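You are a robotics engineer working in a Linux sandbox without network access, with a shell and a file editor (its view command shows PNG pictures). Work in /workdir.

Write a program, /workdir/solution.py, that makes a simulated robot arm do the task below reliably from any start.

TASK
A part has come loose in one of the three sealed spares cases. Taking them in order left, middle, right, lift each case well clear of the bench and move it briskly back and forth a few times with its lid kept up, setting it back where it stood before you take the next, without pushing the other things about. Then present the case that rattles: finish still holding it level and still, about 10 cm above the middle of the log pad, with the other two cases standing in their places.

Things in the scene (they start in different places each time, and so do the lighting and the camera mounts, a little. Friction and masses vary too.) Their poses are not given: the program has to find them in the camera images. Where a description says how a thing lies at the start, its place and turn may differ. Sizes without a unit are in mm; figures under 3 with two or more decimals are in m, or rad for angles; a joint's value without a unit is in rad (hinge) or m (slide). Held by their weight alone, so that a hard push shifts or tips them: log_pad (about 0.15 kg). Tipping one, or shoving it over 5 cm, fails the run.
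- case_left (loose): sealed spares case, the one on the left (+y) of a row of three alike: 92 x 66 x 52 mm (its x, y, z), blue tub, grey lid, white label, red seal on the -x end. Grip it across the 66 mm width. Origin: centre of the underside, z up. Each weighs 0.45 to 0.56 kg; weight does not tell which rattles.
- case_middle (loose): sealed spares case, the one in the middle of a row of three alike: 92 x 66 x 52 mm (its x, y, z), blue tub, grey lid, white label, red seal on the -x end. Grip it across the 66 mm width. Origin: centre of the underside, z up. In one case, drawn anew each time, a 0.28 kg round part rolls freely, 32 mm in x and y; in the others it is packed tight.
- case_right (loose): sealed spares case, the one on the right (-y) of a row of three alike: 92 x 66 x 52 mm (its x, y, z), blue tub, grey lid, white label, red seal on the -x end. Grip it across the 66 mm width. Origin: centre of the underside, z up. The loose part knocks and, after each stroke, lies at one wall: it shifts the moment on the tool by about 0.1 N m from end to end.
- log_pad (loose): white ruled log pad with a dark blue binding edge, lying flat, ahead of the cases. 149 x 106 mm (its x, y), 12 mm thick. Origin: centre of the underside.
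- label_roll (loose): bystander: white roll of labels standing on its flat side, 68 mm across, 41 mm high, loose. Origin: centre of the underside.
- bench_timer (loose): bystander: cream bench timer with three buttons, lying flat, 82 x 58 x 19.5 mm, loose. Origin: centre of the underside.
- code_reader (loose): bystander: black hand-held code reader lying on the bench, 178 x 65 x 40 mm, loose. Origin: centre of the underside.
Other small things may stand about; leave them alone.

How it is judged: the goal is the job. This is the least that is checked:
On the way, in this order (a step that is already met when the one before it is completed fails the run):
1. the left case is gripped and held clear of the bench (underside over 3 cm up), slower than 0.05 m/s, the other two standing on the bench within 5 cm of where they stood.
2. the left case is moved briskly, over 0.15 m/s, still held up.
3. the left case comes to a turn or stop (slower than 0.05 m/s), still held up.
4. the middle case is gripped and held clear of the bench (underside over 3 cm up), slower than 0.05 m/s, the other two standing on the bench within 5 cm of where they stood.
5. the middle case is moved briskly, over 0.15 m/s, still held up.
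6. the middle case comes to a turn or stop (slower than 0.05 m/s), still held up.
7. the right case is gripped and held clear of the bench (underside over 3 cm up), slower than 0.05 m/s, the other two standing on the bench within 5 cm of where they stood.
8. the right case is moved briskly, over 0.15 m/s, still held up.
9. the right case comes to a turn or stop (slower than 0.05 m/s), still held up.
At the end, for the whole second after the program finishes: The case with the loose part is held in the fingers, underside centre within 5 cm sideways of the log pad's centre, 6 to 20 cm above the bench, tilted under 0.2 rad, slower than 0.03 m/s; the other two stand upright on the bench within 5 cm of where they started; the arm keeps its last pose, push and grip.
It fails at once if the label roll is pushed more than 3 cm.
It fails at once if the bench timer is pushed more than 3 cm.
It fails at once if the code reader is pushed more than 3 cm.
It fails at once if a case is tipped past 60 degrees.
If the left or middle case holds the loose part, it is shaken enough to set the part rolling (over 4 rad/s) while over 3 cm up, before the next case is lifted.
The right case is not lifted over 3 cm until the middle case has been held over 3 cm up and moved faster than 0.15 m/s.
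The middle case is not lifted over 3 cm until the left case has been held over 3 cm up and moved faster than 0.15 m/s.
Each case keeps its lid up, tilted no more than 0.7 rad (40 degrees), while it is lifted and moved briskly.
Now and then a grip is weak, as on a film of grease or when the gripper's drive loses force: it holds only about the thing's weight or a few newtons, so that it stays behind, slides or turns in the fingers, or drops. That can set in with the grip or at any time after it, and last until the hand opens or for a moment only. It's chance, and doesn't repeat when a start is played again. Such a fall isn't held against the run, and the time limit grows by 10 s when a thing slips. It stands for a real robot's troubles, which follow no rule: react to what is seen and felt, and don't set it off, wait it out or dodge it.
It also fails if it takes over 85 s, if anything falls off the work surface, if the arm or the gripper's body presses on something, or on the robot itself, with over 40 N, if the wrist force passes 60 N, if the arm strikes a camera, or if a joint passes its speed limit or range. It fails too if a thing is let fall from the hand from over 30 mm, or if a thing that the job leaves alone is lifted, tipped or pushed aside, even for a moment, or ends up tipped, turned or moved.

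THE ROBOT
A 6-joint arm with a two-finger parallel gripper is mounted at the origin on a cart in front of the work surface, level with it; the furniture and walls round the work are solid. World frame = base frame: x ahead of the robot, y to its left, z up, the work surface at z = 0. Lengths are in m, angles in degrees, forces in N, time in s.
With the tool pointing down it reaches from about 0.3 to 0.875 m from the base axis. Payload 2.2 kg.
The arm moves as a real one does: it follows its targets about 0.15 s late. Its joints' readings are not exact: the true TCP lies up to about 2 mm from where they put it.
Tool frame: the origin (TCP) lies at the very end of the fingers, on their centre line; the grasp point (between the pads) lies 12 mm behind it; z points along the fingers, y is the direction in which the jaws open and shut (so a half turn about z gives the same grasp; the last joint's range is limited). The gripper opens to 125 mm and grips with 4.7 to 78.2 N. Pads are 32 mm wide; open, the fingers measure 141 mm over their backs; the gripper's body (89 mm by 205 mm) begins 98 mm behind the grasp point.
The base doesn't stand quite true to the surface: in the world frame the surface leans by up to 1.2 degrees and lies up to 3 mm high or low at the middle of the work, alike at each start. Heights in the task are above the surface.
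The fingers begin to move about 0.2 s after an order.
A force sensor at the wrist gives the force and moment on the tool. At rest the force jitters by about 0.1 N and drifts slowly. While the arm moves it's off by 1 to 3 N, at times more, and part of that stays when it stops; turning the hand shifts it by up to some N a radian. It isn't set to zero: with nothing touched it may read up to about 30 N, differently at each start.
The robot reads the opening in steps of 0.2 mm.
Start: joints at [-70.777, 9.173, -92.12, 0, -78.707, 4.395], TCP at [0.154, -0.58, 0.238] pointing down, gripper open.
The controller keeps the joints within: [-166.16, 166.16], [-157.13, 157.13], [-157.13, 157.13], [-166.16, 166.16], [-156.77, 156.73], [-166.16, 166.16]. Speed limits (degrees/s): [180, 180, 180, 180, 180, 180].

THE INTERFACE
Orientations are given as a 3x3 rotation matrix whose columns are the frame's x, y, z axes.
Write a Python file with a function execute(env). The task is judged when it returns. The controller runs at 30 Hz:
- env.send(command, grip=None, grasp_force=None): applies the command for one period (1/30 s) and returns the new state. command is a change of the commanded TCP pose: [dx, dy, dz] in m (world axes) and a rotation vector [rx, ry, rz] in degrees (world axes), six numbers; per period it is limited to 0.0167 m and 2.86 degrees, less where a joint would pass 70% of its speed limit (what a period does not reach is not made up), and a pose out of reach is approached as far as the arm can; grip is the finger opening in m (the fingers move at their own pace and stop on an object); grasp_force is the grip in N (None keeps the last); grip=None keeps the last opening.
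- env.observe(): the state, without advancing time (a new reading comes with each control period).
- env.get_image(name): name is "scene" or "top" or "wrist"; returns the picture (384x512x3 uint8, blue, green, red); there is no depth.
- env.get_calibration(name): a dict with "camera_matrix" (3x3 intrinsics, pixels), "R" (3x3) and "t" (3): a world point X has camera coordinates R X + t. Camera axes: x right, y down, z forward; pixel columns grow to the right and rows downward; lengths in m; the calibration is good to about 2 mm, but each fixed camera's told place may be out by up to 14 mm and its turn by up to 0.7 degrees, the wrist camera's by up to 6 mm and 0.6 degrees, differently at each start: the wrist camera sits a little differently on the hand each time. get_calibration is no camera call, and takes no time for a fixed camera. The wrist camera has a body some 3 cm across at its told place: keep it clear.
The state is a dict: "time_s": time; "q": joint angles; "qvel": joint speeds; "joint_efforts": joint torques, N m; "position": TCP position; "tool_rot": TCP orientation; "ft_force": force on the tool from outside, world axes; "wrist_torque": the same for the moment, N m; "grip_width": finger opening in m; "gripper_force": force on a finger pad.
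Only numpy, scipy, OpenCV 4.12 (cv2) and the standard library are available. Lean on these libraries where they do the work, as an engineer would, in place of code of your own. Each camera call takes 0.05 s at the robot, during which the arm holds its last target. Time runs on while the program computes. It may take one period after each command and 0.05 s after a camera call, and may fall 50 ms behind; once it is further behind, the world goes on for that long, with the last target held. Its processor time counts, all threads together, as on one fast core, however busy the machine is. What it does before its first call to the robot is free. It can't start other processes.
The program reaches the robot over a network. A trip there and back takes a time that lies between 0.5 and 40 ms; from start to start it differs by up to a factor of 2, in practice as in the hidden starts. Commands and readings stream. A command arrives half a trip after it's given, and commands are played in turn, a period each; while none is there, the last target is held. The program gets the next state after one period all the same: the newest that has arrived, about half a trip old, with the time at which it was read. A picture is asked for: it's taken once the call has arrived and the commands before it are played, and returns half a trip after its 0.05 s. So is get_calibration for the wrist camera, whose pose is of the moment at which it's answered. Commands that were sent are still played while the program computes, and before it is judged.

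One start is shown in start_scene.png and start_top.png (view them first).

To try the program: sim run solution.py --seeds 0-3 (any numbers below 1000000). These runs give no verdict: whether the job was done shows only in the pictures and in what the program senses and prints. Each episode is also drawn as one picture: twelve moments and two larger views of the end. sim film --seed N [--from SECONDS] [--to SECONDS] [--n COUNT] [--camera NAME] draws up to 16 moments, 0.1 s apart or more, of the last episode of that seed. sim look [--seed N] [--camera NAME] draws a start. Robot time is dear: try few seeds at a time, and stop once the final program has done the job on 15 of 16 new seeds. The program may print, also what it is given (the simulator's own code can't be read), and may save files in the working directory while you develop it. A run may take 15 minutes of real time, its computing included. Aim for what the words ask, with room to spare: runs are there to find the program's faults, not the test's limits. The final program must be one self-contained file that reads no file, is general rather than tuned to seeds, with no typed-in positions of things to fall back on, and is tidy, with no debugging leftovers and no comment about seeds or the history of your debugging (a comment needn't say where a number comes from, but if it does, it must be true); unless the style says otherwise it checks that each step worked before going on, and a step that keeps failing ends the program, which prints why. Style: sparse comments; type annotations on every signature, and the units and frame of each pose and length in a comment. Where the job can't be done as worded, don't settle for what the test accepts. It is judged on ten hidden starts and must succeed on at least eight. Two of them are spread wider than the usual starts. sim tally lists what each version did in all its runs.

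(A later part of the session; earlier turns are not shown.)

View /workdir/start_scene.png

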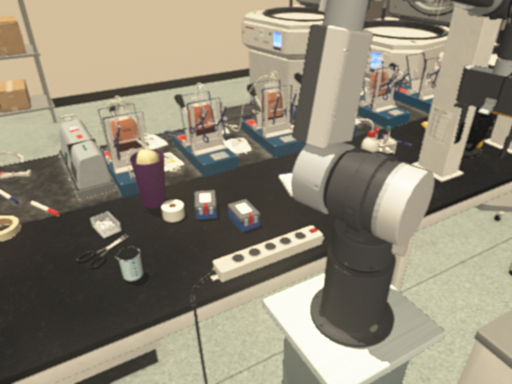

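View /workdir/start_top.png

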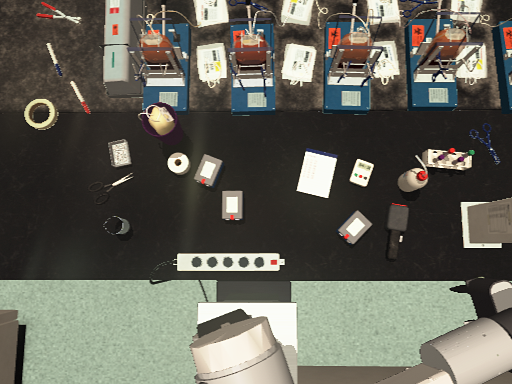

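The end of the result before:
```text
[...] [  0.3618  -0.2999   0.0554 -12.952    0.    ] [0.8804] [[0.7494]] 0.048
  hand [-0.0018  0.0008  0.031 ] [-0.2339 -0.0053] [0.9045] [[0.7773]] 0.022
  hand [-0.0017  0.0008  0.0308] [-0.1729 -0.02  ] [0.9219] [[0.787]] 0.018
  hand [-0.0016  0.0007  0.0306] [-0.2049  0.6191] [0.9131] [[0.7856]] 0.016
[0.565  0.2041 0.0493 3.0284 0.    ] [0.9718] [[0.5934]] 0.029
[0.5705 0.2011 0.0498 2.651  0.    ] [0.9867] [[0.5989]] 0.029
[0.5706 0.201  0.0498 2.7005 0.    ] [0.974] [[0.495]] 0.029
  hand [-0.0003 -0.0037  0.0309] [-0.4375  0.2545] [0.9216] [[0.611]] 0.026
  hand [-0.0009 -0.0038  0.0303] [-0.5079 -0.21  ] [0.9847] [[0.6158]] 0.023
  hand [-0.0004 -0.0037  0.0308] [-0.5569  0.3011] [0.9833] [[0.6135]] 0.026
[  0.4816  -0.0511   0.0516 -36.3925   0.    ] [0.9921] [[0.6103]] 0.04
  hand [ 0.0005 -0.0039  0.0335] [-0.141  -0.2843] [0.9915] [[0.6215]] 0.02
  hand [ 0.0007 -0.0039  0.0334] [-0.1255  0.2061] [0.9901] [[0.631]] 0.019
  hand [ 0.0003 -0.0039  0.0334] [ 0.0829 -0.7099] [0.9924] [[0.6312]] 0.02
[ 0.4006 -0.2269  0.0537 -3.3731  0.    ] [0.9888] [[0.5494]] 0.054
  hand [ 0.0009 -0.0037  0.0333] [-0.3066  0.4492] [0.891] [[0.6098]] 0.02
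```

```bash
cd /workdir; cat solution.py wrap.py > dev.py; sim run dev.py --seeds 4,14,16,20
```

```text
seed 4: ran (63.23 s, 0.49 s of it while the program computed)
  peaks (forces smoothed over 0.04 s; joint_speed as a share of its limit): {'wrist_N': 20.66, 'joint_speed': 0.44}
  printed:
    The left case shifts the moment by 0.073 N m.
    The middle case shifts the moment by 0.009 N m.
    The right case shifts the moment by 0.014 N m.
    Presenting the left case.
    d/r575576.pkl
seed 14: ran (65.04 s, 0.4 s of it while the program computed)
  peaks (forces smoothed over 0.04 s; joint_speed as a share of its limit): {'wrist_N': 18.3, 'joint_speed': 0.58}
  printed:
    Trouble with the left case: it slid or turned in the fingers.
    The left case shifts the moment by 0.008 N m.
    The middle case shifts the moment by 0.012 N m.
    The right case shifts the moment by 0.080 N m.
    Presenting the right case.
    d/r995334.pkl
seed 16: ran (64.81 s, 0.47 s of it while the program computed)
  peaks (forces smoothed over 0.04 s; joint_speed as a share of its limit): {'wrist_N': 7.21, 'joint_speed': 0.44}
  printed:
    The left case shifts the moment by 0.013 N m.
    Trouble with the middle case: it is not seated in the fingers.
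    Trouble with the middle case: it is not seated in the fingers.
    Trouble with the middle case: it is not seated in the fingers.
    Trouble with the middle case: it is not seated in the fingers.
    Stopped: 4 tries with the middle case went wrong.
    d/r627687.pkl
seed 20: ran (67.33 s, 0.44 s of it while the program computed)
  peaks (forces smoothed over 0.04 s; joint_speed as a share of its limit): {'wrist_N': 6.95, 'joint_speed': 0.44}
  printed:
    The left case shifts the moment by 0.113 N m.
    The middle case shifts the moment by -0.008 N m.
    The right case shifts the moment by 0.004 N m.
    Trouble with the left case: the grip gave way.
    Presenting the left case.
    d/r894236.pkl
seed 4 drawn, picture: /workdir/pics/film_7_4.png
seed 14 drawn, picture: /workdir/pics/film_7_14.png
seed 16 drawn, picture: /workdir/pics/film_7_16.png
seed 20 drawn, picture: /workdir/pics/film_7_20.png
4 run
```

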